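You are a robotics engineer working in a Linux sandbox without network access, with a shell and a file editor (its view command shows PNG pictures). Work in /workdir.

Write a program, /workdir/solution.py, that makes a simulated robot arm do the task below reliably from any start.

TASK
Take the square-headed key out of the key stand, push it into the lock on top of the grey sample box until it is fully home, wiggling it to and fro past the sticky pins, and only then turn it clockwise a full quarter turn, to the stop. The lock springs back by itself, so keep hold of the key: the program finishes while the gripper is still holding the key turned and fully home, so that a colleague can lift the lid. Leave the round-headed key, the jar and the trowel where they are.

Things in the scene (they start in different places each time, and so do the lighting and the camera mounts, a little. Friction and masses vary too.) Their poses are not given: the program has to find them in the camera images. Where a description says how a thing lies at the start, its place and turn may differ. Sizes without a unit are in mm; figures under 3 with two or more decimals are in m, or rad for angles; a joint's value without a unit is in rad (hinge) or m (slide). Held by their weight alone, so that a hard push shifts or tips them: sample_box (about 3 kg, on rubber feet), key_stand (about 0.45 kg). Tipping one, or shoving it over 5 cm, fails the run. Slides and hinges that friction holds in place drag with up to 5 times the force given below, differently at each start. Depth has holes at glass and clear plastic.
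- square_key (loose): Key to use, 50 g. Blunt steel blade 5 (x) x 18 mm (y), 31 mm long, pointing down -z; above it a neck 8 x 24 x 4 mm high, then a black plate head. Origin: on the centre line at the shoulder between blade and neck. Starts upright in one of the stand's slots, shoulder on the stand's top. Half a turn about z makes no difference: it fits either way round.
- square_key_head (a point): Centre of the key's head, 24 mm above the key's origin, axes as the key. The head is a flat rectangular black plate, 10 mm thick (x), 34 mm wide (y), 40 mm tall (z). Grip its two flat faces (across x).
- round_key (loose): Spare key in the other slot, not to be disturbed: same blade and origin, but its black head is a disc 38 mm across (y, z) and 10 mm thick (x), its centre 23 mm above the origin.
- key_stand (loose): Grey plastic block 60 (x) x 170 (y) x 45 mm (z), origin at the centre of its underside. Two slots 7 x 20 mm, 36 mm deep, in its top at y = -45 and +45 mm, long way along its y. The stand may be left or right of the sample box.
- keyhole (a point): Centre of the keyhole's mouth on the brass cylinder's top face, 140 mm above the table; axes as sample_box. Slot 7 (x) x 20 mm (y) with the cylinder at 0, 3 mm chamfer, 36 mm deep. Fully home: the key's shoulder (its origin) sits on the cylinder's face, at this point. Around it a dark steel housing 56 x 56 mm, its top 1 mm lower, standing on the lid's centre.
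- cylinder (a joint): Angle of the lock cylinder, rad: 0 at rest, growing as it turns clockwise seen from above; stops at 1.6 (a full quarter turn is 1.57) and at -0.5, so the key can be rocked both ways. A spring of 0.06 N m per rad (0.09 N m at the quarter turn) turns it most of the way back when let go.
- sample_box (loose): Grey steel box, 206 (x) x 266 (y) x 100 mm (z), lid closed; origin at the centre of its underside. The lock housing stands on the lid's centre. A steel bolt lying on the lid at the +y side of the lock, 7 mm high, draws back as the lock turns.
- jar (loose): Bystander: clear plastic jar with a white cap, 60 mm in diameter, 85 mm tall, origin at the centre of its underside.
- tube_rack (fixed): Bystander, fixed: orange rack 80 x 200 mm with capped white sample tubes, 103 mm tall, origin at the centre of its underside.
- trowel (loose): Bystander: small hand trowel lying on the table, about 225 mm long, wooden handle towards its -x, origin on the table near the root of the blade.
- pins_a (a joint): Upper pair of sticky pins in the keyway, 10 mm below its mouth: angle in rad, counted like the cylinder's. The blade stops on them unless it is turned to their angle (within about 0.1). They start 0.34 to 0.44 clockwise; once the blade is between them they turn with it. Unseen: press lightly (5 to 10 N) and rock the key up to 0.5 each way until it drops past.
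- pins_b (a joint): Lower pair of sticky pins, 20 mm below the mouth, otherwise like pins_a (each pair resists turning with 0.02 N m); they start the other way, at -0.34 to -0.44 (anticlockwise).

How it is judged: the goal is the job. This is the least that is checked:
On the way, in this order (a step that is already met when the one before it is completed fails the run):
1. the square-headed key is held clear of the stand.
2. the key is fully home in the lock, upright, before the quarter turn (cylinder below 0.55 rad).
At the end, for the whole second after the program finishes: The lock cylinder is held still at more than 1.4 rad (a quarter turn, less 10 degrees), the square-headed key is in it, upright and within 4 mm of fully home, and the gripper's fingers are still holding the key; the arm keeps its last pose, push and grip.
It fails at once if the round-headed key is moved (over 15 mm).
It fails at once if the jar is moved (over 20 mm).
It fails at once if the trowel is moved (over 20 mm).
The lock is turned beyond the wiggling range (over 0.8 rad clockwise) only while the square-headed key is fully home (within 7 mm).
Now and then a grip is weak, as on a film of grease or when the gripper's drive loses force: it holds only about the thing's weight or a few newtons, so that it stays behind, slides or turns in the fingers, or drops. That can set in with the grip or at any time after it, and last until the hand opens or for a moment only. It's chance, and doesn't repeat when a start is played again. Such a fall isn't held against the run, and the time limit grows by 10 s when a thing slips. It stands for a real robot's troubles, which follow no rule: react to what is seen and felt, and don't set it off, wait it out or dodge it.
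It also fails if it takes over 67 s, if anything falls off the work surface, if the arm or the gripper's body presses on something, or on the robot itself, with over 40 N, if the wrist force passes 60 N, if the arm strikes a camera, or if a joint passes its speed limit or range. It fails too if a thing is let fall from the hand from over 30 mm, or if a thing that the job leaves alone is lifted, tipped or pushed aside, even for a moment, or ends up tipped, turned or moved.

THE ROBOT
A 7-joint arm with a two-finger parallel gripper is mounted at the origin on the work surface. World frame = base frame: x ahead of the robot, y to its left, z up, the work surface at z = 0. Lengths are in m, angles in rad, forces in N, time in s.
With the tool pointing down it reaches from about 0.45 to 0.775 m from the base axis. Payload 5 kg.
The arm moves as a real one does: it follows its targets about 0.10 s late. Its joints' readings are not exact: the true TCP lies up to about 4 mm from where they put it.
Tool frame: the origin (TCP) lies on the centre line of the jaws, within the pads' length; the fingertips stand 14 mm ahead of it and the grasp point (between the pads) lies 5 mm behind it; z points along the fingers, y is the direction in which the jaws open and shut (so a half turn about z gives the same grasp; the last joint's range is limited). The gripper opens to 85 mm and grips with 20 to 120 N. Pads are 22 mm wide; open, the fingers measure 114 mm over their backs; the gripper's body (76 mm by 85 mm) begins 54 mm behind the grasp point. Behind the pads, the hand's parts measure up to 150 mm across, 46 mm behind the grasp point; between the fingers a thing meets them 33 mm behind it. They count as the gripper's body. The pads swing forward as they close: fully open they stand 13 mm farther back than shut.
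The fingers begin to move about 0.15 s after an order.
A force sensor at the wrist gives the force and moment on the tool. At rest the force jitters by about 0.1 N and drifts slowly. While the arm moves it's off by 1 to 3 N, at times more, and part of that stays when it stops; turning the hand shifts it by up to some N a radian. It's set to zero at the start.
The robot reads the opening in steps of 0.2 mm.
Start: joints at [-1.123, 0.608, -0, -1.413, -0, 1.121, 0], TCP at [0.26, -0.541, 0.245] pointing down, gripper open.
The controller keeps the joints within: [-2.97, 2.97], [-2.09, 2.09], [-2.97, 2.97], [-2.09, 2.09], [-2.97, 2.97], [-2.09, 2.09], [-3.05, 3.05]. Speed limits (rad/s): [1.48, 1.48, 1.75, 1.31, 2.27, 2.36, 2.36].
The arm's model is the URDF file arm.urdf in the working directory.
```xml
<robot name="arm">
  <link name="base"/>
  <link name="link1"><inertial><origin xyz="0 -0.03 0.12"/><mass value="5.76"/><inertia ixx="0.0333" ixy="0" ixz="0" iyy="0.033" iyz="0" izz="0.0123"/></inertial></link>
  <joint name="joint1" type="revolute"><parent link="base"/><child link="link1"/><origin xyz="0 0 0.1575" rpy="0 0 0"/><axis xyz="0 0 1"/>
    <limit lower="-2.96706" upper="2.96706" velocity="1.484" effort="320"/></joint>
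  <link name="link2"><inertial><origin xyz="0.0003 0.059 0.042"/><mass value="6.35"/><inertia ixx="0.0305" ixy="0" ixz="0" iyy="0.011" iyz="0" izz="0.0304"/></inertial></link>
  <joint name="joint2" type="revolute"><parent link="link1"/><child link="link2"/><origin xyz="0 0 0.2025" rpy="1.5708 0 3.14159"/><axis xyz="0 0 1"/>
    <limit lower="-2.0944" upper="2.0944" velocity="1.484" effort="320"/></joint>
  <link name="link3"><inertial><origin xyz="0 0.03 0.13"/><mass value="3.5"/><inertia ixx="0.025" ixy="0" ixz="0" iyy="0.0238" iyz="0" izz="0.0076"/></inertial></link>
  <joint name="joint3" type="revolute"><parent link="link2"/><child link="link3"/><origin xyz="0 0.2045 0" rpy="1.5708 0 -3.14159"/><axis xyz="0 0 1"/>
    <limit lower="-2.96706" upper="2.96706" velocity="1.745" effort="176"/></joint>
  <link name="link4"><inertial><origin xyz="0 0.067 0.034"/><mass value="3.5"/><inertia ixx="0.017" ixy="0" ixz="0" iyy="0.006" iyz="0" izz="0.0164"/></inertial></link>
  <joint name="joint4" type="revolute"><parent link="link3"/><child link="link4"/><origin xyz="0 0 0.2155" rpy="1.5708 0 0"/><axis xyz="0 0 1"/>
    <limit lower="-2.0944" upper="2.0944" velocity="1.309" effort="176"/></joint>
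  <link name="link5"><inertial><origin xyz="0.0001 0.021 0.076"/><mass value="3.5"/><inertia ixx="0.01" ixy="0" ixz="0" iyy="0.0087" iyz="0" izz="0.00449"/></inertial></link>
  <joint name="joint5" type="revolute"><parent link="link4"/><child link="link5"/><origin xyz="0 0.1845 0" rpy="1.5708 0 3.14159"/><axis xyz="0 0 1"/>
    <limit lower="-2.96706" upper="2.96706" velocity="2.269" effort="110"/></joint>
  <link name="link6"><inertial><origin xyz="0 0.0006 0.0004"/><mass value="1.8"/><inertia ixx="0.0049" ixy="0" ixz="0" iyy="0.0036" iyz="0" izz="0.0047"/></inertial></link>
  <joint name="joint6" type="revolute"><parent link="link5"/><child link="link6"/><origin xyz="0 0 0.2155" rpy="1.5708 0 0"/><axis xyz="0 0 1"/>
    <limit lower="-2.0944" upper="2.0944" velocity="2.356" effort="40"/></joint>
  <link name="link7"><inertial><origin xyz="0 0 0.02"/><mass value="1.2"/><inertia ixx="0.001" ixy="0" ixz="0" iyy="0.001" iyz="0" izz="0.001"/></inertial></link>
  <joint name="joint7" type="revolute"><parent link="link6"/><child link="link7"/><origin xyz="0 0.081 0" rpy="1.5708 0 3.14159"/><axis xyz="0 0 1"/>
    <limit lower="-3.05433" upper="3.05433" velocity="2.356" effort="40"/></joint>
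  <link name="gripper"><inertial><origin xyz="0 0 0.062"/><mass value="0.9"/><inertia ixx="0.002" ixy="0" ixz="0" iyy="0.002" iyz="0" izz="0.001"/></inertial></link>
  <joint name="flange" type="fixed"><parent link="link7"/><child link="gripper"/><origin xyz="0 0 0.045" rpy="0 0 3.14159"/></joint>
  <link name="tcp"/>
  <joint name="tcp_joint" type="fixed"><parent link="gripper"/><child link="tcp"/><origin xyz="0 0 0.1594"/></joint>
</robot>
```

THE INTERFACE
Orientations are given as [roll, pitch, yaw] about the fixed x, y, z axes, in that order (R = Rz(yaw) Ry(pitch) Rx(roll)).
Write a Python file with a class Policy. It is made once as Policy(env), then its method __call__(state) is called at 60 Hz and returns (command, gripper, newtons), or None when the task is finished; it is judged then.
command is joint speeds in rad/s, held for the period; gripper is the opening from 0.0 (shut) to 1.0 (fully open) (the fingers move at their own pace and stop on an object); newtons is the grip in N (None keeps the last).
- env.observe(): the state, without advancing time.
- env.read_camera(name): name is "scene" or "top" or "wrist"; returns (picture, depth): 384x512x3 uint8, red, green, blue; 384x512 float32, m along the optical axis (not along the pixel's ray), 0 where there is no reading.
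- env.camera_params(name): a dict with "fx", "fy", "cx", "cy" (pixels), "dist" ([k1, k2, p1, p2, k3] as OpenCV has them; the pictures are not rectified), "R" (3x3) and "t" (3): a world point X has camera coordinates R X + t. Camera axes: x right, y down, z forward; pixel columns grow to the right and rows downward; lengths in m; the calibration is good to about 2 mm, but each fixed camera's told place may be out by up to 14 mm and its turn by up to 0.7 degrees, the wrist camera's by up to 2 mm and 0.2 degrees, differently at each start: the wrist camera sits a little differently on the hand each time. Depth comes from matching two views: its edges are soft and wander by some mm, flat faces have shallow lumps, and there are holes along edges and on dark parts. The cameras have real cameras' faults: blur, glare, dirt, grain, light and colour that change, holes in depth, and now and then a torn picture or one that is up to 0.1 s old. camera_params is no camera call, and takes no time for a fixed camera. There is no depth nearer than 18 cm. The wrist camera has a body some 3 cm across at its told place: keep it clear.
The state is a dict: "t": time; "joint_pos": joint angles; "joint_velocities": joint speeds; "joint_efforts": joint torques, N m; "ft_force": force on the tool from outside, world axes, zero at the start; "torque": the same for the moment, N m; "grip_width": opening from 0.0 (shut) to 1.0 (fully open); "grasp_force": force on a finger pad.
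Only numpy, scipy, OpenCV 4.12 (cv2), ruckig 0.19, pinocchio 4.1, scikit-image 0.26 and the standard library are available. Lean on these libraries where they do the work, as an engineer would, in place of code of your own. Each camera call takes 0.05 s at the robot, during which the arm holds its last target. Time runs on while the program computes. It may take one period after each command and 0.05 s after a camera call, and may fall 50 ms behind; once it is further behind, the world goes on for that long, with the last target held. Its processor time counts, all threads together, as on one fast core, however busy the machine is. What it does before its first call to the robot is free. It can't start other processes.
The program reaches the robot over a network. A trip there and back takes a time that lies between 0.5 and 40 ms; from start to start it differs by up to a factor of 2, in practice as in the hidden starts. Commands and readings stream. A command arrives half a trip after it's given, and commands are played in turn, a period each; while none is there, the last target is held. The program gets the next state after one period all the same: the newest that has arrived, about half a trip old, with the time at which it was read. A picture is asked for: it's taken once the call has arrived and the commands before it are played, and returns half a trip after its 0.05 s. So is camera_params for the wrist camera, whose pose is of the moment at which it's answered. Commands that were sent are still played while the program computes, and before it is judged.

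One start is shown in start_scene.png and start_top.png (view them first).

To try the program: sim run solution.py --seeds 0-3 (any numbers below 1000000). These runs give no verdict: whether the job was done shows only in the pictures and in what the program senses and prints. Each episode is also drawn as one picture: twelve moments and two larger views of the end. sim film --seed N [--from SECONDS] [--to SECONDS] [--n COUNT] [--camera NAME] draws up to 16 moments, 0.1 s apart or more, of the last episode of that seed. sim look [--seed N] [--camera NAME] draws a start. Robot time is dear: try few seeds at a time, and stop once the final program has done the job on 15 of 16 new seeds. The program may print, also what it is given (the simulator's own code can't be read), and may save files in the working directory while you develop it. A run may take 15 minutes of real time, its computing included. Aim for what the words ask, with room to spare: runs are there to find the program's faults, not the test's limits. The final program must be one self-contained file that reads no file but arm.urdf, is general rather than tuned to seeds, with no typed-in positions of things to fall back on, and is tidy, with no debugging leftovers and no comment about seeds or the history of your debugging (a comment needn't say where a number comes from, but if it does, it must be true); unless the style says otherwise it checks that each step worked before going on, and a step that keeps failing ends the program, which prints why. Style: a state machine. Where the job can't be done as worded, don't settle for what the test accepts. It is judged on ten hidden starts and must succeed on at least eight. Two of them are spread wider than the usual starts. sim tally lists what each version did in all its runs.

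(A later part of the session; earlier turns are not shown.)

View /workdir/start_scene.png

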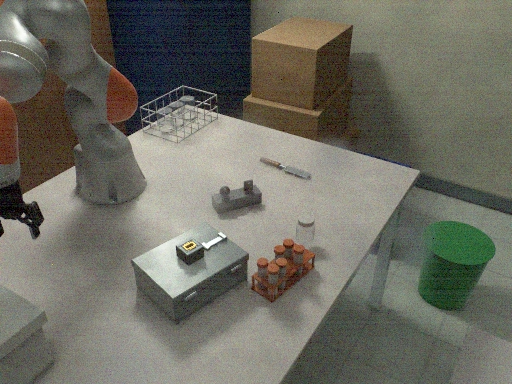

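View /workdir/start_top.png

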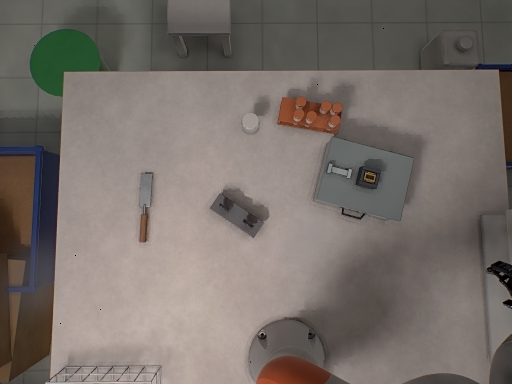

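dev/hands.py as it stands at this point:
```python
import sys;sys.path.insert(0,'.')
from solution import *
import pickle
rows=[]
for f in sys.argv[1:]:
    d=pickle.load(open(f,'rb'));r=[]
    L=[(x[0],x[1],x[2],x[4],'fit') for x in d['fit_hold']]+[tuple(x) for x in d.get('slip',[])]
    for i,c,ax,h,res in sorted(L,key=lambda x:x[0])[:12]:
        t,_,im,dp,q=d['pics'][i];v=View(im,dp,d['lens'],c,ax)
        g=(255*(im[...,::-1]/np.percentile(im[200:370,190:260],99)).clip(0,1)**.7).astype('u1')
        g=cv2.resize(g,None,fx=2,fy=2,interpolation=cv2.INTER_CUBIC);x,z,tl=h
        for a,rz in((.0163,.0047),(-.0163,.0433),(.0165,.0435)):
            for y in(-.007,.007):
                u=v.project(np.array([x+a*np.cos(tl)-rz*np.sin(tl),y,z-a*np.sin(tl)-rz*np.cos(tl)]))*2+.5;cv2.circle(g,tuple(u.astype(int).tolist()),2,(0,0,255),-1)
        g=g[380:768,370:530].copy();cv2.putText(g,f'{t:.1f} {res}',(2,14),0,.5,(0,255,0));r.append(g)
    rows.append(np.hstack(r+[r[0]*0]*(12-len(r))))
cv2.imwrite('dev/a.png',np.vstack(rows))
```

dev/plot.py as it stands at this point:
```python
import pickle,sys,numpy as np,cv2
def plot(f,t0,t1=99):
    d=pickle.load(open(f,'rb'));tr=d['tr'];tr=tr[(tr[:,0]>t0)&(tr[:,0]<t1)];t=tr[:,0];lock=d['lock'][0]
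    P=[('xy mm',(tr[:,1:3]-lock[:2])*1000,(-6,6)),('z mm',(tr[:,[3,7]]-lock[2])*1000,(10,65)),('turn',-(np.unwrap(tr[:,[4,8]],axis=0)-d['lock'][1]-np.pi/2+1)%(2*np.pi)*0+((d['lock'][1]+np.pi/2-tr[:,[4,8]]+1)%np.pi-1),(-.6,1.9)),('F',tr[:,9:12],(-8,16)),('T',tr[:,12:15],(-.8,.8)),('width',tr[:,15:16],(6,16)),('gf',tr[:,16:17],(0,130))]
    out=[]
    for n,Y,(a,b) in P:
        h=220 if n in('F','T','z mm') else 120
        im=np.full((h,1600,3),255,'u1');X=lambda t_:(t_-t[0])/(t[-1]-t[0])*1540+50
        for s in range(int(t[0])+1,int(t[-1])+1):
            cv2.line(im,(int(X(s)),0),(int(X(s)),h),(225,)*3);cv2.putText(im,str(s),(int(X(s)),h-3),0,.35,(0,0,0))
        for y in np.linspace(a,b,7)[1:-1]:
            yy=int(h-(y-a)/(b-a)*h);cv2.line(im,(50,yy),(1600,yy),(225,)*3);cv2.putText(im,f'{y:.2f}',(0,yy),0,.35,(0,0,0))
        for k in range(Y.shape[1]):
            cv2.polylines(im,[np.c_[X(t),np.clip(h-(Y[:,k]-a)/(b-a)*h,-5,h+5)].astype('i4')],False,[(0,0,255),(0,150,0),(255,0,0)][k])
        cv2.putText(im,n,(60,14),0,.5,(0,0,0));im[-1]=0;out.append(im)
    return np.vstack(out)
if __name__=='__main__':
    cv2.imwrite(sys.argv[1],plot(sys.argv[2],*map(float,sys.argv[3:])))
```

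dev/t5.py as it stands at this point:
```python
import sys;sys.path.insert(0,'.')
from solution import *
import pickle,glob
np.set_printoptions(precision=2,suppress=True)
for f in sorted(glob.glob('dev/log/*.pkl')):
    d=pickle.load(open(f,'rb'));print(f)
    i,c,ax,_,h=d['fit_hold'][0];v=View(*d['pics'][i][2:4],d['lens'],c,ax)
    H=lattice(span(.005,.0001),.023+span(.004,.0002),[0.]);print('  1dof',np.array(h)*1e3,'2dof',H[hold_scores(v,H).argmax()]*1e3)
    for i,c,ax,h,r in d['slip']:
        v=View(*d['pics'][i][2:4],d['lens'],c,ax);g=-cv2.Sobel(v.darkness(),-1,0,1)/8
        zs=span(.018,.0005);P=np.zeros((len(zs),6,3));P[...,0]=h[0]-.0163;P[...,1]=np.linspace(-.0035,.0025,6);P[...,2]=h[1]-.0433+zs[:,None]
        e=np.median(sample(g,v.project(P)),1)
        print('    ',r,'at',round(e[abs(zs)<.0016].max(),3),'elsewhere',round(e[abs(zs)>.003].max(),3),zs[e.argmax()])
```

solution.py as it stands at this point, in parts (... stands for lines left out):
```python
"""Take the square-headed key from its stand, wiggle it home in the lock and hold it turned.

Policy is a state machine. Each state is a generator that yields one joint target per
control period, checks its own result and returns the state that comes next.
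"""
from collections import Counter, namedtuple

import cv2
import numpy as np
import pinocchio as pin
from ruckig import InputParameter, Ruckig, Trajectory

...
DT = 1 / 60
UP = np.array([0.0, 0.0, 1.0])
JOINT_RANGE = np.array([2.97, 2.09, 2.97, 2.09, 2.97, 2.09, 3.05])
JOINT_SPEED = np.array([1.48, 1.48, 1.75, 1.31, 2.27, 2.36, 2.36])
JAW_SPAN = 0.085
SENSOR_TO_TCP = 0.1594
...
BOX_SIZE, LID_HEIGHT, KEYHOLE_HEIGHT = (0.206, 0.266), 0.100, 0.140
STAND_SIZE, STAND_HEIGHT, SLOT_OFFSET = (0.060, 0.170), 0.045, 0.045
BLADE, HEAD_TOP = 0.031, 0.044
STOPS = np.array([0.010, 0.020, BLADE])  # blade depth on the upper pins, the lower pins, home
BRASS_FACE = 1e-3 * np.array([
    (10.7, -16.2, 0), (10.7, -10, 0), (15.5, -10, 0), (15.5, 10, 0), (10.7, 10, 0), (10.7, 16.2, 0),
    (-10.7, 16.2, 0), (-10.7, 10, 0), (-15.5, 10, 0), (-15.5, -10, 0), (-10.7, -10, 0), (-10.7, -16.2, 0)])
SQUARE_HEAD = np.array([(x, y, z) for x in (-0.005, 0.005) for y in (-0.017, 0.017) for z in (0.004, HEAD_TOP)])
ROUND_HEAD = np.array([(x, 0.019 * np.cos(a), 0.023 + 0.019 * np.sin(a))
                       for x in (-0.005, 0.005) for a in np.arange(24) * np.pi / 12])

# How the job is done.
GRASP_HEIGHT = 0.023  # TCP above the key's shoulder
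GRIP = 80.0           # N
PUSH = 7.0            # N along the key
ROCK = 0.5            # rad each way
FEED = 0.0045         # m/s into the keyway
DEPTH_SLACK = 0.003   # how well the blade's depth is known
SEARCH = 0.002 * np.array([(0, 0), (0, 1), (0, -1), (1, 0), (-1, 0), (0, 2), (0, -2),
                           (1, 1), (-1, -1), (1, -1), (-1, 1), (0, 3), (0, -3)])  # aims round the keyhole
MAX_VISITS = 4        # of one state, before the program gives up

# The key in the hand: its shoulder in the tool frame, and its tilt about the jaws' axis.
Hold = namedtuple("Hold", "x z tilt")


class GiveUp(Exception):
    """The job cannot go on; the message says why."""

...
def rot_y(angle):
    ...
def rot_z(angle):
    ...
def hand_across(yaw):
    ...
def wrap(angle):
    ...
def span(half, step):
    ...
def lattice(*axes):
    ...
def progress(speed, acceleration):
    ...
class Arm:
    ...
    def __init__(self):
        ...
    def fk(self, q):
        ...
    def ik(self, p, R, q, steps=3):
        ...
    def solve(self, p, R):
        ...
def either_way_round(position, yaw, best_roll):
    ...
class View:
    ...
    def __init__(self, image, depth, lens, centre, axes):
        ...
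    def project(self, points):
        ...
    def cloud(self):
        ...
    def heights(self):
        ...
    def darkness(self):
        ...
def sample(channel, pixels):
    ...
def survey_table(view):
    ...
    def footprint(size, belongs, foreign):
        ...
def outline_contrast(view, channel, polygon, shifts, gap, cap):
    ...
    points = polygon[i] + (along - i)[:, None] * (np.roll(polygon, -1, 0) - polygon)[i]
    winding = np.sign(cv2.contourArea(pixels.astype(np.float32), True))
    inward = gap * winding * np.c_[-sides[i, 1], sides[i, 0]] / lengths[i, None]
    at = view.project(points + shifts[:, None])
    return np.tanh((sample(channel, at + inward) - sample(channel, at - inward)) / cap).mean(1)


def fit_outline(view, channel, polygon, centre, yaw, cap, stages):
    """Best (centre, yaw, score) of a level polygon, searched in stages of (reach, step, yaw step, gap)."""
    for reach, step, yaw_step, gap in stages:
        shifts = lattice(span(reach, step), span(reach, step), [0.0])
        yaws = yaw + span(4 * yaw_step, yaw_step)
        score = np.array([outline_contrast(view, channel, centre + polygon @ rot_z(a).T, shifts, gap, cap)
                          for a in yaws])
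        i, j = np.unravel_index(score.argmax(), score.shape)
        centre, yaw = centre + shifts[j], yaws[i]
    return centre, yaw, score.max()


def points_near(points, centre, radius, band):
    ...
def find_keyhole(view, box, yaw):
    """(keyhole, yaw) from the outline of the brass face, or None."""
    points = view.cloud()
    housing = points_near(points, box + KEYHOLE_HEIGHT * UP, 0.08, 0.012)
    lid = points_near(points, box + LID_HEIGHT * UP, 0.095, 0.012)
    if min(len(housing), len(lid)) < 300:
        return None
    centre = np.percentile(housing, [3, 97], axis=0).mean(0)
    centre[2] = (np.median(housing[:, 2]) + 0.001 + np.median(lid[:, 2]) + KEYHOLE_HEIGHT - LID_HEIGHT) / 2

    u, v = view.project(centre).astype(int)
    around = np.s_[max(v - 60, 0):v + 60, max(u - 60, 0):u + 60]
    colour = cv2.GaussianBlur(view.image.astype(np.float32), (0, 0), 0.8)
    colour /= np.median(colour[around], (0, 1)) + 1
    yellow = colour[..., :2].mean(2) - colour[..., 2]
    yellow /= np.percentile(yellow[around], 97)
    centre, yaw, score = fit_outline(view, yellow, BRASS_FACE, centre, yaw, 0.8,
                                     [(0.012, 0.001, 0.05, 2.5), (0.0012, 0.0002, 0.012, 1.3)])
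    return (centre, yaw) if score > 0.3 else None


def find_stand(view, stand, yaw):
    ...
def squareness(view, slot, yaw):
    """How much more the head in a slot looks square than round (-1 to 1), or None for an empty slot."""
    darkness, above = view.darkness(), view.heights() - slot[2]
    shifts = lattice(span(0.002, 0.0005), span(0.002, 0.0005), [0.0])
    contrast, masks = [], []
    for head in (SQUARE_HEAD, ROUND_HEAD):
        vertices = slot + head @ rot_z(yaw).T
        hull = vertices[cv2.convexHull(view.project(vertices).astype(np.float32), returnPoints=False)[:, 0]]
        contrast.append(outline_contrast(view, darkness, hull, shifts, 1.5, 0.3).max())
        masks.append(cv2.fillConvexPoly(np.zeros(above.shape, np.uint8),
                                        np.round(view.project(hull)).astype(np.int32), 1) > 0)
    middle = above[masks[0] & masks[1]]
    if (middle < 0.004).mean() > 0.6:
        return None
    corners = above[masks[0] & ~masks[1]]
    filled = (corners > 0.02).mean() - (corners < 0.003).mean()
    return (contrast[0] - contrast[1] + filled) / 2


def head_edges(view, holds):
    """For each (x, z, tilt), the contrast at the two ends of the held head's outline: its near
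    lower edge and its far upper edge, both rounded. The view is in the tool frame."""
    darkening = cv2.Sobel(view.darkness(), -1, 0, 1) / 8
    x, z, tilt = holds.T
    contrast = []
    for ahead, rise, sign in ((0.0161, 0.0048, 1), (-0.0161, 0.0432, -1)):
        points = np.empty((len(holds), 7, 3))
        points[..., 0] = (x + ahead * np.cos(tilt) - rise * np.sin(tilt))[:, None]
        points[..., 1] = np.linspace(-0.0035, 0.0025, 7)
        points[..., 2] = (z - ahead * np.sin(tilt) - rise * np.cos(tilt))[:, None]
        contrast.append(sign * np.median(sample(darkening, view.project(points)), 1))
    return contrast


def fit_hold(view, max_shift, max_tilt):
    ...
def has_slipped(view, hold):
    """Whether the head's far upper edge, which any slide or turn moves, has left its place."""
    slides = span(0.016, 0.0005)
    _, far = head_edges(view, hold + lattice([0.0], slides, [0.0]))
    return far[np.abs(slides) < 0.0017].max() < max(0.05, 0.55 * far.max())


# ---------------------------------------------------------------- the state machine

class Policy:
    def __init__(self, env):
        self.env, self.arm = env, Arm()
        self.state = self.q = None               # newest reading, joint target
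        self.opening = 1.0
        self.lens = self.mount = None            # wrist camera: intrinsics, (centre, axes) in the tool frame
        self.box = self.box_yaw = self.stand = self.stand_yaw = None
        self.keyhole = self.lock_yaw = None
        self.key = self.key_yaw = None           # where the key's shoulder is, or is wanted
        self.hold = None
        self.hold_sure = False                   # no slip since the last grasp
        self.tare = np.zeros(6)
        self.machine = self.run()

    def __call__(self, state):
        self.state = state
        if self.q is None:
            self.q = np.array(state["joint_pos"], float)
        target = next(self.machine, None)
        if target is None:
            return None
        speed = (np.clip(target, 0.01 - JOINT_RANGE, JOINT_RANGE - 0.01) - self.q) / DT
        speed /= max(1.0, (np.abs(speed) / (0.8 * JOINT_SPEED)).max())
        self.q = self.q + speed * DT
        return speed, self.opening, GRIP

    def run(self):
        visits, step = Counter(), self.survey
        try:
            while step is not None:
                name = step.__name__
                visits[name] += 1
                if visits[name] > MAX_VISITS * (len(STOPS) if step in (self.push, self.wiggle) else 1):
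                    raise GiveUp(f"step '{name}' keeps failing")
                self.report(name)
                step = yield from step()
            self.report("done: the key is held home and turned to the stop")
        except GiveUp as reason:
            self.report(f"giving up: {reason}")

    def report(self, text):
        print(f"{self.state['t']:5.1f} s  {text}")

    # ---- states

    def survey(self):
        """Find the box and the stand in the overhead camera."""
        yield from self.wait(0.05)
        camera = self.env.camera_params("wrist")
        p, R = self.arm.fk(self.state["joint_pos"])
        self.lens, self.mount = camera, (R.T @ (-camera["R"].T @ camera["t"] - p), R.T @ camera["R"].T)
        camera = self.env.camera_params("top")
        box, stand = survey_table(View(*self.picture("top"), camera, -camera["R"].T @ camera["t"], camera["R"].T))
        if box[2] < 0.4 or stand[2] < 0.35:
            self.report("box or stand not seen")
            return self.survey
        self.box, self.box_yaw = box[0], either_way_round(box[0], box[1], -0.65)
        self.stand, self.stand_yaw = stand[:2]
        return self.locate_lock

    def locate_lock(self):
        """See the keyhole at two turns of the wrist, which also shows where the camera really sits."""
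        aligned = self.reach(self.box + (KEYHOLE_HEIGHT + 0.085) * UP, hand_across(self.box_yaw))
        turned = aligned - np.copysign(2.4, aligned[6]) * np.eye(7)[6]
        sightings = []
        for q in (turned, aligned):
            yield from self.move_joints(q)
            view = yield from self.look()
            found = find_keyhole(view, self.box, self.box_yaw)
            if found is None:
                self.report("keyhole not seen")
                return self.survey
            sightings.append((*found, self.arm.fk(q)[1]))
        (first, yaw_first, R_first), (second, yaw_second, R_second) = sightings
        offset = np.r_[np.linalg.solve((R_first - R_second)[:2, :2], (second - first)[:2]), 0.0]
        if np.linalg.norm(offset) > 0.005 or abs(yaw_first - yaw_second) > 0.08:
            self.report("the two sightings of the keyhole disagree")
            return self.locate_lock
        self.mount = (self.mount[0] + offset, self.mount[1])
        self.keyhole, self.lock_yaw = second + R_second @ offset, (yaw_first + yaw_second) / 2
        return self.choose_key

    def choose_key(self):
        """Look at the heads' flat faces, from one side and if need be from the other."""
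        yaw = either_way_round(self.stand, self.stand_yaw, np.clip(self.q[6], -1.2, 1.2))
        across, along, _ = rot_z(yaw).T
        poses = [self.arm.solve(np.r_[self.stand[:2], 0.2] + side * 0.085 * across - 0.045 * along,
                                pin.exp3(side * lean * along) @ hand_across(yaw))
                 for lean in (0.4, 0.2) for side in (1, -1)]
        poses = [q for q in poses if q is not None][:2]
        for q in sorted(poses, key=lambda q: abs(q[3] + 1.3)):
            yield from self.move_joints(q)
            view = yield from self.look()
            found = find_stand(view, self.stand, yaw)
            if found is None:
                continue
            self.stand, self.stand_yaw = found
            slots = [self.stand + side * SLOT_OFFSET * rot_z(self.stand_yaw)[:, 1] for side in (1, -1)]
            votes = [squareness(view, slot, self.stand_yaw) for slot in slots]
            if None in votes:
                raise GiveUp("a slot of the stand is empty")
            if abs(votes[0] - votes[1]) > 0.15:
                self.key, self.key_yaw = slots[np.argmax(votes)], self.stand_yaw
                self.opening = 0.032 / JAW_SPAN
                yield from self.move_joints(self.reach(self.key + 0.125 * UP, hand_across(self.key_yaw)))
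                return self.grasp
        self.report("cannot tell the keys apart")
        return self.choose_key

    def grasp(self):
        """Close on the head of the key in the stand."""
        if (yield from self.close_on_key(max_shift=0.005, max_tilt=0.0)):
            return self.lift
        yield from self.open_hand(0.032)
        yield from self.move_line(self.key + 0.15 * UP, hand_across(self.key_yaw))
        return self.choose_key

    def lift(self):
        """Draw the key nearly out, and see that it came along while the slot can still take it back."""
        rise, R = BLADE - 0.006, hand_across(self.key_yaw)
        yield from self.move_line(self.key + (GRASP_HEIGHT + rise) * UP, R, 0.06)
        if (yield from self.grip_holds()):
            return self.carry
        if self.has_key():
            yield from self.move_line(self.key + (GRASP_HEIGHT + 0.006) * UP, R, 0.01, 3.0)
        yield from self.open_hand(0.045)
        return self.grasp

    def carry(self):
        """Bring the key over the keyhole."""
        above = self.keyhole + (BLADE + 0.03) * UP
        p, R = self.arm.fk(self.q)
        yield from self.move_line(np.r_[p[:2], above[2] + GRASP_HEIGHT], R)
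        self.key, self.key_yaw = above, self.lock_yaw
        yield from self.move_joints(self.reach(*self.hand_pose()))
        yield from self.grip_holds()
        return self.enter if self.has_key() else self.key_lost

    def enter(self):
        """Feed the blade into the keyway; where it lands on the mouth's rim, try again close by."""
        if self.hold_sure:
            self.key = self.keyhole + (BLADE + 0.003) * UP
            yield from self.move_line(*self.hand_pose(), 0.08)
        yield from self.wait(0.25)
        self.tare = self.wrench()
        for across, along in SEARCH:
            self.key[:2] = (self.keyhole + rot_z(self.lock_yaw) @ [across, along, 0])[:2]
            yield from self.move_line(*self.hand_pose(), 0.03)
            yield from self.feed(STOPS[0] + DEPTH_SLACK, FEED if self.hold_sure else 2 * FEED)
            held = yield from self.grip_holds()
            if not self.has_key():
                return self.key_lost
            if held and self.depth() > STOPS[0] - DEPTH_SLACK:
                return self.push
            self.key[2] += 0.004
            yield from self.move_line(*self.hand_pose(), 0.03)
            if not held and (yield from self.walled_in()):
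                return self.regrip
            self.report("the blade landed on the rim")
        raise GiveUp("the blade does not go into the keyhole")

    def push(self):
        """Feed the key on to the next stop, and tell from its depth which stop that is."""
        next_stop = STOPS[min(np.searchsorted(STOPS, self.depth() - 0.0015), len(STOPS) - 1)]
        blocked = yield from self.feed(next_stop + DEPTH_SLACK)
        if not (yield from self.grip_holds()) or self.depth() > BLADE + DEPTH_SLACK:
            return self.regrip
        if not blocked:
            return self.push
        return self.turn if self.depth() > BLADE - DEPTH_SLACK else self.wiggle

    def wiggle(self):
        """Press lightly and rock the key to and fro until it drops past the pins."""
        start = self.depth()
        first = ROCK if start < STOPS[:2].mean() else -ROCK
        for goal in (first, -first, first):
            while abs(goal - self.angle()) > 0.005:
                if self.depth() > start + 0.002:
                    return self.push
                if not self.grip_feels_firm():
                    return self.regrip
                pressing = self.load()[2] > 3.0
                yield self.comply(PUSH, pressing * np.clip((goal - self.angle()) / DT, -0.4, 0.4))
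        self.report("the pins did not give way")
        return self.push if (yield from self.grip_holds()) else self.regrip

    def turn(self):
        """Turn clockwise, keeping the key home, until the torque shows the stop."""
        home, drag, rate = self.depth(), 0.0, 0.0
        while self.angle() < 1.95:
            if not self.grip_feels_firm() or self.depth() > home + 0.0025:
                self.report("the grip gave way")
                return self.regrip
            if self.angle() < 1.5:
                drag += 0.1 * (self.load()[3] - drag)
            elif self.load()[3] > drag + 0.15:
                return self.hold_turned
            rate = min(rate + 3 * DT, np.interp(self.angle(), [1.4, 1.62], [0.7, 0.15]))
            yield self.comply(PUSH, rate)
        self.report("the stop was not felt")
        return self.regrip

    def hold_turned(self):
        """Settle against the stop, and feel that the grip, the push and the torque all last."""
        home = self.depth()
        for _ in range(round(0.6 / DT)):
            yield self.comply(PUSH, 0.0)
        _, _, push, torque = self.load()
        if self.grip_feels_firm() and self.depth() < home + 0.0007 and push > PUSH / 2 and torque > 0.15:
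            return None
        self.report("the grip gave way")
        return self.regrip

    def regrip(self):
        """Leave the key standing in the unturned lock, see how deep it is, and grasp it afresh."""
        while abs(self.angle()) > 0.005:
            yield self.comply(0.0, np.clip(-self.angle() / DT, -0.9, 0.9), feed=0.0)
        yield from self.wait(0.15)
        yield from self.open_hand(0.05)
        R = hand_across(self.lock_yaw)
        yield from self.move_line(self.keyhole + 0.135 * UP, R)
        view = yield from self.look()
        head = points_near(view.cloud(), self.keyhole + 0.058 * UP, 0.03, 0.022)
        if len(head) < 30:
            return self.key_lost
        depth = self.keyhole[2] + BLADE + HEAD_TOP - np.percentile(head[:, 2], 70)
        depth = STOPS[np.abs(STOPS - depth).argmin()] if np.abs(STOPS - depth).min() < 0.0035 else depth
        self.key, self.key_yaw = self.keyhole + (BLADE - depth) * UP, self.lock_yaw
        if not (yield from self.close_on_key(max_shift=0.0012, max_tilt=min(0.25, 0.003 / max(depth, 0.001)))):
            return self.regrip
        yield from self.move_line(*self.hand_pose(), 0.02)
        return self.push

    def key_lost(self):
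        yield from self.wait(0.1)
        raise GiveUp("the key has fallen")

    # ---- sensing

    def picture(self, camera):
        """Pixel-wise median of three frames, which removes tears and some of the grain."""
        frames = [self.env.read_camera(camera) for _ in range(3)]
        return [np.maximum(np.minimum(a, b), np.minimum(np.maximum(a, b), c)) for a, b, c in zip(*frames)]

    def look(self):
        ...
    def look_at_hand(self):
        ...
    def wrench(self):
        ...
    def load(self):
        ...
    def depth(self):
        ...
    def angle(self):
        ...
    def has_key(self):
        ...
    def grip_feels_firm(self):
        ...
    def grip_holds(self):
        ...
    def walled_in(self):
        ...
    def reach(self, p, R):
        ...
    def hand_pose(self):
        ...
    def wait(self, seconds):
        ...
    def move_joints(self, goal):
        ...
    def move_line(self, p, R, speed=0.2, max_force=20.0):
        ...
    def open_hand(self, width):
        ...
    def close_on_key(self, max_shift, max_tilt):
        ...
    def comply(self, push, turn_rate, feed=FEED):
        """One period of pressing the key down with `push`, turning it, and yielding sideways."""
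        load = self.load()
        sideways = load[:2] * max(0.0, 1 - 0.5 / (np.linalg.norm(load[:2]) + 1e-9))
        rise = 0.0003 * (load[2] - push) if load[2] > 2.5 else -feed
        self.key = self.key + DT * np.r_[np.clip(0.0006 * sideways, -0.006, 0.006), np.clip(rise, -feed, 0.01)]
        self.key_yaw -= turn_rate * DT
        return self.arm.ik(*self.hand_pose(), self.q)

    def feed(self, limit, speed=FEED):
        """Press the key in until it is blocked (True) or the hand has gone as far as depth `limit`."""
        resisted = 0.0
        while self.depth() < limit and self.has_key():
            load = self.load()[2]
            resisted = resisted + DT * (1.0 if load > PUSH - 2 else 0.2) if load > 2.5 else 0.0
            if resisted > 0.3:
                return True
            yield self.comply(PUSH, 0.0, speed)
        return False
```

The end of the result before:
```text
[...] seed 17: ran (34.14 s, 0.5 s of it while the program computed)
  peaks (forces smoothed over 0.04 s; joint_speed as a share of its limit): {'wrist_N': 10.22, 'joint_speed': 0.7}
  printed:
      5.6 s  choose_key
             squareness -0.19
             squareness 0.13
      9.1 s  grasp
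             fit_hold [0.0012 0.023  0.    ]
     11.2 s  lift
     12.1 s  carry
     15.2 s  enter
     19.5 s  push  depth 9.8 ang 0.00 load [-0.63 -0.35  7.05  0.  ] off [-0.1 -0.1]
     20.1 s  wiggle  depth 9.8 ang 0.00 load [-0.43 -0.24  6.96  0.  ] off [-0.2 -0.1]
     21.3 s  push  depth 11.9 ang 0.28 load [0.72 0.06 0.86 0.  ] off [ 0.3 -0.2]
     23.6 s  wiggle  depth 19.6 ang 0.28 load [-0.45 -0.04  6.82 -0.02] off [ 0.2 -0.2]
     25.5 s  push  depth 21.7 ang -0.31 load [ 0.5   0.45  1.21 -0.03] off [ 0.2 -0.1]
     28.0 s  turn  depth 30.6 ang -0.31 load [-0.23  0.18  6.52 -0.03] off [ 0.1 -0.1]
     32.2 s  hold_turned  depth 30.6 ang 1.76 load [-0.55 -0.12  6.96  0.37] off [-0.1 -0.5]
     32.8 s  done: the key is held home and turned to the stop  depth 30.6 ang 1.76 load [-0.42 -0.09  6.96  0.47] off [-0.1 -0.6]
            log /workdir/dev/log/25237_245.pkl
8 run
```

```bash
cd /workdir; python dev/hands.py dev/log/25202_290.pkl dev/log/25231_195.pkl;python dev/plot.py dev/b.png dev/log/25202_290.pkl 16; sed -i 's/^    i,c,ax,_,h=d.*$//; s/^    H=lattice.*$//' dev/t5.py; python dev/t5.py | awk '/log/{printf "\n%s ",$1;next}{printf "%s/%s ",$3,$5}'
```

View /workdir/dev/a.png

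View /workdir/dev/b.png

```text

dev/log/25078_204.pkl 0.703/0.303 0.484/0.091 0.406/0.091 0.409/0.09 0.406/0.101 0.266/0.106 0.273/0.244 
dev/log/25078_295.pkl 0.686/0.027 0.516/0.053 0.493/0.042 0.495/0.051 0.427/0.043 0.467/0.04 0.525/0.106 
dev/log/25079_100.pkl 0.435/0.319 0.498/0.184 0.391/0.2 0.393/0.201 0.395/0.202 0.395/0.2 0.441/0.29 
dev/log/25091_130.pkl 0.315/0.219 0.427/0.174 0.318/0.168 0.311/0.189 0.252/0.159 0.338/0.163 0.192/0.16 0.343/0.146 0.198/0.1 
dev/log/25195_214.pkl 0.579/0.144 0.411/0.109 0.289/0.104 0.289/0.104 0.385/0.124 0.279/0.109 
dev/log/25196_180.pkl 0.481/0.129 0.521/0.284 0.425/0.305 0.425/0.302 0.426/0.312 0.426/0.086 
dev/log/25197_130.pkl 0.225/0.083 0.411/0.105 0.309/0.12 0.303/0.103 0.265/0.043 0.339/0.137 
dev/log/25202_290.pkl 0.251/0.277 0.324/0.298 0.237/0.254 0.236/0.246 0.272/0.291 0.154/0.261 0.21/0.241 
dev/log/25231_195.pkl 0.41/0.036 0.367/0.085 0.287/0.097 0.287/0.094 0.299/0.148 0.252/0.098 
dev/log/25232_370.pkl 0.352/0.156 0.211/0.223 0.16/0.19 0.164/0.182 0.126/0.199 0.181/0.131 
dev/log/25234_144.pkl 0.154/0.088 0.424/0.072 0.296/0.066 0.294/0.065 0.301/0.09 0.277/0.086 0.279/0.094 
dev/log/25237_245.pkl 0.581/0.038 0.639/0.121 0.502/0.146 0.498/0.145 0.495/0.17 0.3/0.173
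```

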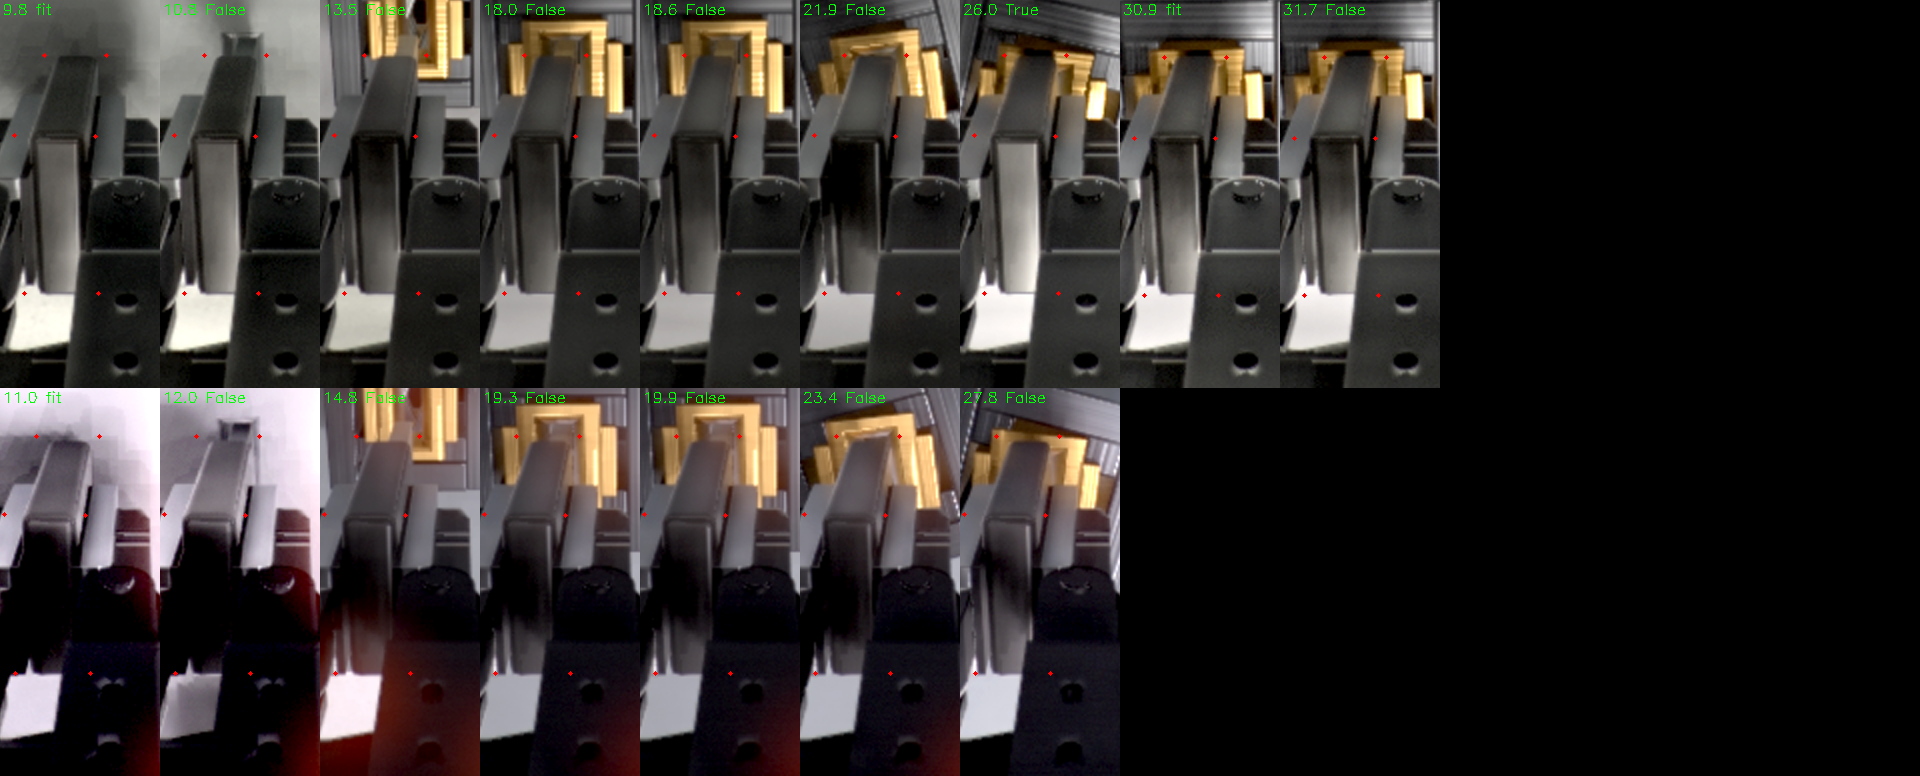

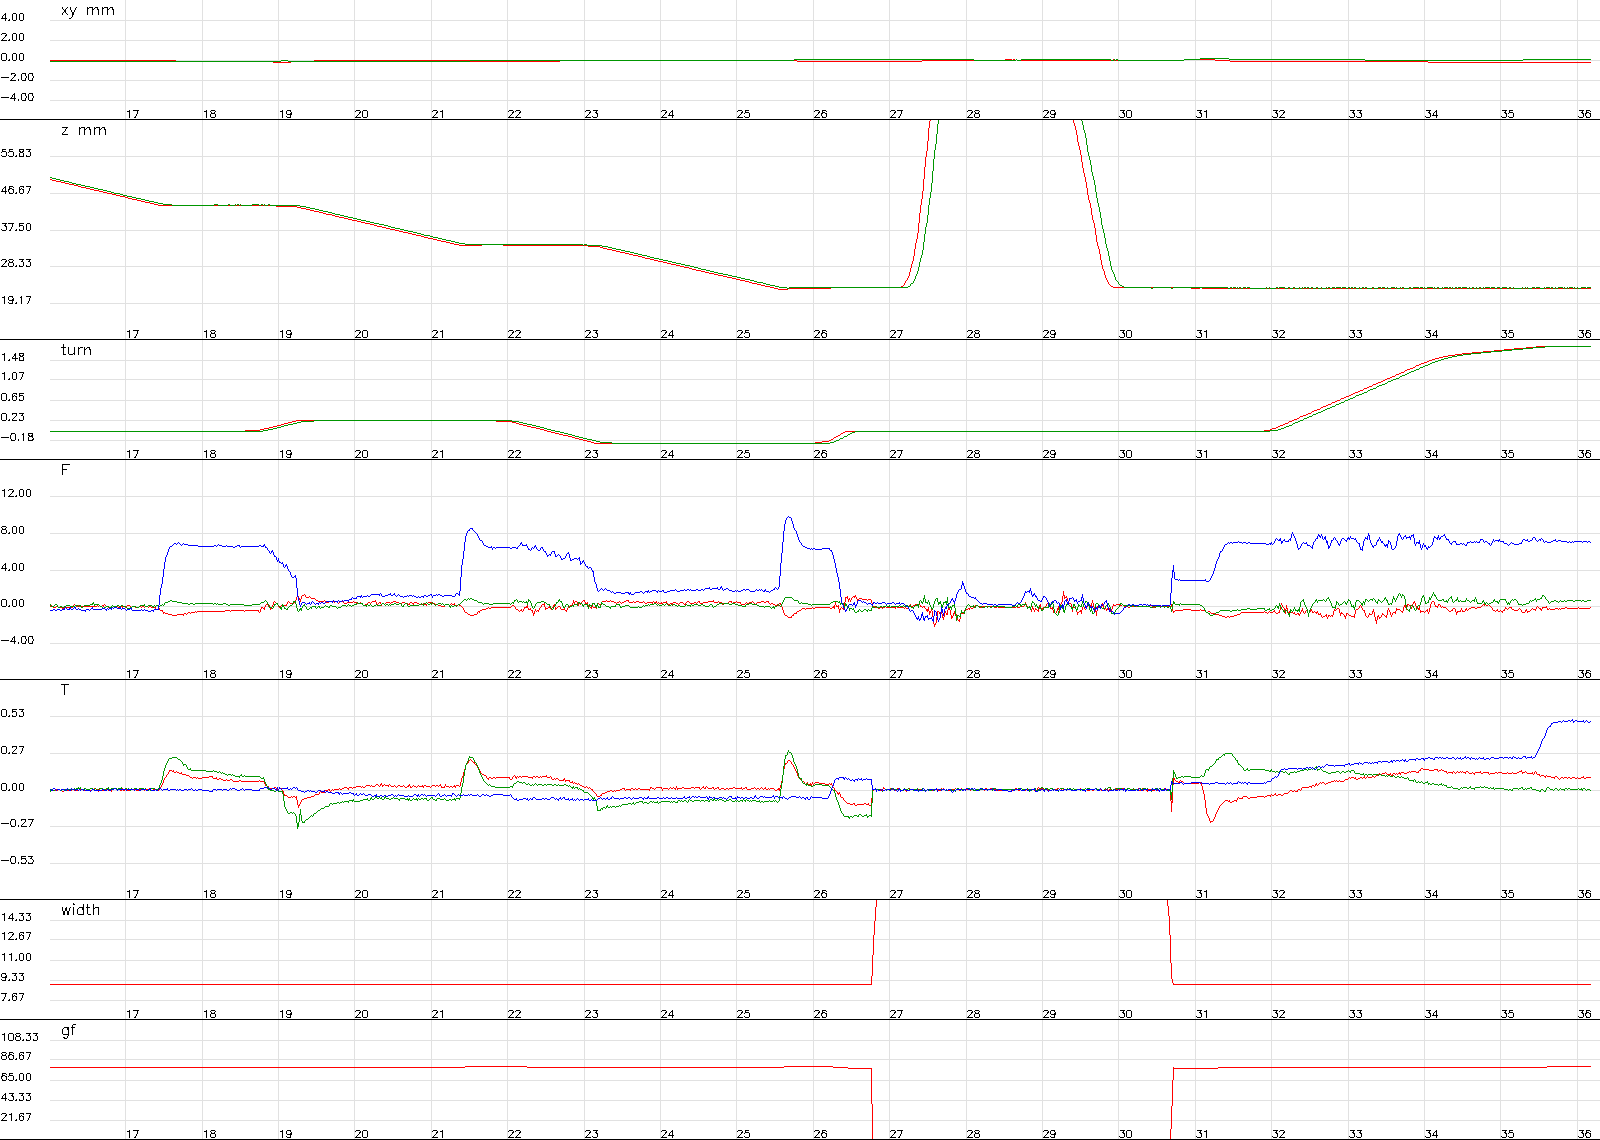

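```bash
cd /workdir; cat > dev/ed3.py <<'E'
exec(open('dev/ed.py').read())
rep("import Counter, namedtuple","import Counter, deque, namedtuple")
rep("np.linspace(-0.0035, 0.0025, 7)","np.linspace(-0.004, 0.0015, 7)")
rep("< max(0.05, 0.55 * far.max())","< np.clip(0.5 * far.max(), 0.05, 0.09)")
rep("ROCK = 0.5 ","DRAG = 3.8            # N; up to this the blade is taken to be sliding between the pins\nROCK = 0.5 ")
rep("FEED = 0.0045 ","FEED = 0.004  ")
rep("if load[2] > 2.5 else -feed","if load[2] > DRAG else -feed")
rep("self.load()[2] > 3.0","self.load()[2] > DRAG")
between('        """Press the key in until',"            yield self.comply(PUSH, 0.0, speed)",'''        """Press the key in until it stands still under the push (True) or the hand reaches depth `limit`."""
        depths = deque(maxlen=round(0.35 / DT))
        while self.depth() < limit and self.has_key():
            depths.append(self.depth())
            if len(depths) == depths.maxlen and depths[-1] - depths[0] < 0.00012:
                return True
''')
rep('''    if (middle < 0.004).mean() > 0.6:
        return None
''','''    if (middle < 0.012).mean() > 0.6:
        return None
''')
rep('''            if None in votes:
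                raise GiveUp("a slot of the stand is empty")
            if abs(votes[0] - votes[1]) > 0.15:''','''            if None in votes:
                raise GiveUp("a key is missing from the stand" if self.hold is None else FALLEN)
            if max(votes) > max(-0.08, min(votes) + 0.15):''')
rep("MAX_VISITS = 4        # of one state, before the program gives up\n",'MAX_VISITS = 4        # of one state, before the program gives up\nFALLEN = "the key has fallen and stands neither in the stand nor in the lock"\n')
rep('''        self.key, self.key_yaw = above, self.lock_yaw
''','''        if not self.has_key():
            return self.key_lost
        self.key, self.key_yaw = above, self.lock_yaw
''')
rep("return self.enter if self.has_key() else self.key_lost","return self.enter if self.has_key() else self.regrip")
rep('''            yield from self.feed(STOPS[0] + DEPTH_SLACK, FEED if self.hold_sure else 2 * FEED)
''','''            if self.hold_sure:
                yield from self.feed(STOPS[0] + DEPTH_SLACK)
            else:  # the key may be anywhere between the fingertips and the palm
                yield from self.feed(BLADE - DEPTH_SLACK, 2 * FEED)
''')
rep('''            if not self.has_key():
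                return self.key_lost
            if held''','''            if not self.has_key():
                return self.regrip
            if held''')
between("    def key_lost","    # ---- sensing",'''    def key_lost(self):
        """The key is not in the hand; it may have dropped back into its slot."""
        yield from self.open_hand(JAW_SPAN)
        return self.choose_key

''')
rep("self.turn if self.depth() > BLADE - DEPTH_SLACK else","self.turn if self.depth() > BLADE - DEPTH_SLACK else")
save()
E
python dev/ed3.py
cat > dev/inj.py <<'E'

_D=Policy
class Policy(_D):
    mode=None;weak=False;used=False;cur='';t0=0;n=0
    def report(s,text):
        if ' ' not in text: s.cur=text;s.t0=s.state['t']
        if text=='choose_key' and s.mode is None:
            s.mode=MODES[min(MODES,key=lambda k:abs(k-abs(s.box[1])*1000))];print('MODE',s.mode)
            if s.mode=='aim': s.keyhole=s.keyhole+rot_z(s.lock_yaw)@[0.0005,-0.003,0]
        _D.report(s,text)
    def __call__(s,st):
        if s.weak: st=dict(st,grasp_force=80.)
        return _D.__call__(s,st)
    def inject(s,r):
        dt=s.state['t']-s.t0
        if not s.used and {'stay':s.cur=='lift','pinsa':s.cur=='wiggle','pinsb':s.cur=='wiggle' and s.depth()>.015,'turn':s.cur=='turn' and dt>1.5,'air':s.cur=='carry' and dt>1.2,'drop':s.cur=='enter' and dt>.3}.get(s.mode):
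            s.used=s.weak=True;print('   INJECT',s.state['t'])
        if s.weak:
            s.n+=1
            if s.opening>0.2 or (s.mode=='air' and s.n>AIRN): s.weak=False
            else: return r[0],(0.014 if s.mode=='drop' else 0.0104)/.085,20
        return r
E
(cat solution.py dev/tail.py dev/inj.py; echo "MODES={180:'stay',130:'pinsa',290:'air',214:'turn',144:'pinsb',195:'aim'};AIRN=4") > dev/dbg.py; sim run dev/dbg.py --seeds 10-15 > dev/out.txt; grep -v -e 'fit_outline' -e 'survey' -e ' locate_lock' -e 'drawn' -e squaren dev/out.txt | cut -c1-150
```

```text
seed 10: ran (39.46 s, 0.53 s of it while the program computed)
  peaks (forces smoothed over 0.04 s; joint_speed as a share of its limit): {'wrist_N': 10.04, 'joint_speed': 0.7}
  printed:
    MODE stay
      5.5 s  choose_key
      8.9 s  grasp
             fit_hold [0.0004 0.023  0.    ]
     11.0 s  lift
       INJECT 11.0
     12.0 s  the key has moved in the fingers
     14.6 s  grasp
             fit_hold [0.0004 0.023  0.    ]
     15.8 s  lift
     16.8 s  carry
     19.6 s  enter
     24.4 s  push  depth 9.9 ang 0.00 load [-0.72 -0.24  7.13  0.  ] off [-0.2 -0. ]
     25.0 s  wiggle  depth 9.9 ang 0.00 load [-0.47 -0.14  7.04  0.01] off [-0.2 -0. ]
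     26.2 s  push  depth 12.0 ang 0.25 load [ 0.18  0.43  1.27 -0.02] off [-0.1 -0.1]
     28.6 s  wiggle  depth 19.7 ang 0.25 load [-0.38  0.02  6.95 -0.07] off [-0.2  0. ]
     30.6 s  push  depth 21.8 ang -0.31 load [ 0.55  0.22  3.08 -0.11] off [-0.2  0. ]
     33.3 s  turn  depth 30.7 ang -0.31 load [-0.19  0.12  6.83 -0.1 ] off [-0.3  0.2]
     37.6 s  hold_turned  depth 30.7 ang 1.77 load [-0.11 -0.67  7.03  0.44] off [-0.  -0.1]
     38.2 s  done: the key is held home and turned to the stop  depth 30.7 ang 1.77 load [ 0.13 -0.67  6.97  0.57] off [-0.  -0.2]
            log /workdir/dev/log/25352_180.pkl
seed 11: ran (46.22 s, 0.52 s of it while the program computed)
  peaks (forces smoothed over 0.04 s; joint_speed as a share of its limit): {'wrist_N': 11.54, 'joint_speed': 0.7}
  printed:
    MODE pinsa
      5.5 s  choose_key
      9.1 s  grasp
             fit_hold [0.0002 0.023  0.    ]
     11.2 s  lift
     12.2 s  carry
     14.9 s  enter
     19.8 s  push  depth 10.5 ang 0.00 load [-0.75 -0.27  7.3   0.01] off [-0.1 -0. ]
     20.4 s  wiggle  depth 10.4 ang 0.00 load [-0.5  -0.22  7.02  0.01] off [-0.1 -0. ]
       INJECT 20.4083
     21.2 s  push  depth 12.5 ang 0.07 load [-0.   -0.07  0.66  0.01] off [-0.1 -0. ]
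     24.0 s  push  depth 23.1 ang 0.07 load [-0.01 -0.11  0.46  0.01] off [-0.1 -0. ]
     27.1 s  the key has moved in the fingers
     27.1 s  regrip  depth 34.1 ang 0.07 load [ 0.05 -0.08  0.51  0.01] off [-0.1 -0. ]
             fit_hold [-0.0002  0.023   0.    ]
     31.8 s  push  depth 10.0 ang 0.00 load [-0.45 -0.38  2.51  0.  ] off [0. 0.]
     32.4 s  wiggle  depth 10.4 ang 0.00 load [-0.56 -0.72  7.07 -0.01] off [-0.1 -0.1]
     33.4 s  push  depth 12.5 ang 0.18 load [ 0.55  0.01  0.57 -0.04] off [ 0.1 -0.2]
     35.8 s  wiggle  depth 20.2 ang 0.18 load [-0.44 -0.24  6.79 -0.07] off [ 0.  -0.2]
     37.4 s  push  depth 22.2 ang -0.23 load [ 0.47  0.57  2.29 -0.05] off [ 0.  -0.1]
     40.1 s  turn  depth 31.0 ang -0.23 load [ 0.06  0.09  5.81 -0.04] off [0. 0.]
     44.3 s  hold_turned  depth 31.0 ang 1.77 load [ 0.12 -0.67  7.69  0.42] off [ 0.3 -0.5]
     44.9 s  done: the key is held home and turned to the stop  depth 31.1 ang 1.77 load [ 0.11 -0.41  6.95  0.54] off [ 0.3 -0.5]
            log /workdir/dev/log/25360_130.pkl
seed 12: ran (39.88 s, 0.51 s of it while the program computed)
  peaks (forces smoothed over 0.04 s; joint_speed as a share of its limit): {'wrist_N': 39.2, 'joint_speed': 0.7}
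  printed:
    MODE air
      4.6 s  choose_key
      7.8 s  grasp
             fit_hold [0.0004 0.023  0.    ]
      9.8 s  lift
     10.8 s  the key has moved in the fingers
     13.3 s  grasp
             fit_hold [0.0004 0.023  0.    ]
     14.5 s  lift
     15.5 s  carry
       INJECT 16.7083
     18.2 s  enter
     19.8 s  the key has moved in the fingers
     21.2 s  regrip  depth -6.3 ang 0.00 load [  4.55  -3.1  -29.17   0.01] off [ 0.2 -0.1]
             fit_hold [0.0002 0.023  0.    ]
     25.5 s  push  depth 10.0 ang 0.00 load [-0.15  0.56  1.85 -0.  ] off [0. 0.]
     26.1 s  wiggle  depth 10.5 ang 0.00 load [-0.33  0.88  7.04  0.  ] off [-0.1  0.1]
     27.2 s  push  depth 12.6 ang 0.19 load [-0.05  0.41  0.77 -0.05] off [-0.1  0.2]
     29.6 s  wiggle  depth 20.3 ang 0.19 load [-0.18  0.37  6.68 -0.05] off [-0.3  0.3]
     31.2 s  push  depth 22.3 ang -0.21 load [ 0.49  0.03  1.99 -0.03] off [-0.2  0.3]
     33.9 s  turn  depth 31.2 ang -0.21 load [-0.09  0.18  6.78 -0.  ] off [-0.3  0.4]
     38.0 s  hold_turned  depth 31.2 ang 1.76 load [ 0.1  -0.59  6.83  0.4 ] off [-0.1  0.3]
     38.6 s  done: the key is held home and turned to the stop  depth 31.2 ang 1.76 load [-0.03 -0.54  7.05  0.52] off [-0.1  0.2]
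            log /workdir/dev/log/25357_290.pkl
seed 13: ran (33.87 s, 0.53 s of it while the program computed)
  peaks (forces smoothed over 0.04 s; joint_speed as a share of its limit): {'wrist_N': 9.94, 'joint_speed': 0.7}
  printed:
    MODE turn
      4.8 s  choose_key
      8.3 s  grasp
             fit_hold [0.0008 0.023  0.    ]
     10.3 s  lift
     11.3 s  carry
     14.1 s  enter
     18.9 s  push  depth 10.6 ang 0.00 load [-0.69  0.32  7.19  0.02] off [-0.1  0.1]
     19.6 s  wiggle  depth 10.6 ang 0.00 load [-0.48  0.22  7.02  0.01] off [-0.2  0.1]
     20.7 s  push  depth 12.6 ang 0.19 load [ 0.55 -0.08  0.86 -0.02] off [-0.1  0. ]
     23.1 s  wiggle  depth 20.3 ang 0.19 load [-0.26  0.19  6.87 -0.01] off [-0.2  0.1]
     24.8 s  push  depth 22.4 ang -0.27 load [ 0.54  0.12  1.8  -0.01] off [-0.1  0.1]
     27.5 s  turn  depth 31.2 ang -0.27 load [-0.15  0.16  6.65  0.04] off [-0.2  0.2]
       INJECT 29.0
     32.0 s  hold_turned  depth 31.4 ang 1.80 load [-0.36 -0.13  7.38  0.4 ] off [-0.2  0.1]
     32.6 s  done: the key is held home and turned to the stop  depth 31.4 ang 1.80 load [-0.36 -0.23  7.12  0.49] off [-0.2  0.1]
            log /workdir/dev/log/25346_214.pkl
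seed 14: ran (32.92 s, 0.54 s of it while the program computed)
  peaks (forces smoothed over 0.04 s; joint_speed as a share of its limit): {'wrist_N': 8.56, 'joint_speed': 0.7}
  printed:
    MODE pinsb
      4.9 s  choose_key
      7.8 s  grasp
             fit_hold [0.0008 0.023  0.    ]
      9.9 s  lift
     10.8 s  carry
     13.3 s  enter
     18.0 s  push  depth 10.2 ang 0.00 load [-0.76  0.21  7.08 -0.01] off [-0.1  0. ]
     18.7 s  wiggle  depth 10.1 ang 0.00 load [-0.55  0.2   7.03  0.01] off [-0.2  0. ]
     19.7 s  push  depth 12.2 ang 0.17 load [-0.24  0.3   1.4  -0.03] off [-0.2  0. ]
     22.1 s  wiggle  depth 19.9 ang 0.17 load [-0.25  0.27  6.71 -0.09] off [-0.4  0.1]
       INJECT 22.1167
     23.8 s  push  depth 21.9 ang -0.27 load [ 0.22  0.14  2.72 -0.1 ] off [-0.4  0.1]
     26.6 s  turn  depth 31.1 ang -0.27 load [-0.45  0.23  7.1  -0.08] off [-0.4  0.2]
     31.0 s  hold_turned  depth 31.6 ang 1.80 load [ 0.06 -0.66  7.82  0.43] off [-0.2  0.1]
     31.6 s  done: the key is held home and turned to the stop  depth 31.6 ang 1.80 load [-0.03 -0.63  7.04  0.5 ] off [-0.2  0. ]
            log /workdir/dev/log/25380_144.pkl
seed 15: ran (50.45 s, 0.57 s of it while the program computed)
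  peaks (forces smoothed over 0.04 s; joint_speed as a share of its limit): {'wrist_N': 9.37, 'joint_speed': 0.7}
  printed:
    MODE aim
      5.5 s  choose_key
      9.1 s  grasp
             fit_hold [0.0022 0.023  0.    ]
     11.1 s  lift
     12.1 s  the grip is weak
     14.6 s  grasp
             fit_hold [0.002 0.023 0.   ]
     15.8 s  lift
     16.7 s  carry
     19.6 s  enter
     22.3 s  the blade landed on the rim
     24.6 s  the blade landed on the rim
     26.7 s  the blade landed on the rim
     28.9 s  the blade landed on the rim
     31.2 s  the blade landed on the rim
     35.5 s  push  depth 10.1 ang 0.00 load [-0.56 -0.28  7.31 -0.01] off [0.9 3.8]
     36.1 s  wiggle  depth 10.1 ang 0.00 load [-0.5  -0.25  7.06  0.  ] off [0.9 3.8]
     37.4 s  push  depth 12.1 ang 0.25 load [-0.19  0.64  0.67 -0.01] off [0.7 3.9]
     39.8 s  wiggle  depth 20.0 ang 0.25 load [-0.39 -0.12  7.06 -0.02] off [0.6 4. ]
     41.7 s  push  depth 22.0 ang -0.25 load [ 0.22  0.6   1.39 -0.  ] off [0.1 4.1]
     44.3 s  turn  depth 30.9 ang -0.25 load [-0.18  0.02  6.46  0.  ] off [-0.   4.2]
     48.5 s  hold_turned  depth 30.9 ang 1.77 load [-0.29 -0.93  7.14  0.31] off [1.1 2.3]
     49.1 s  done: the key is held home and turned to the stop  depth 30.9 ang 1.77 load [ 0.19 -0.69  6.89  0.44] off [1.1 2.2]
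            log /workdir/dev/log/25405_195.pkl
6 run
```

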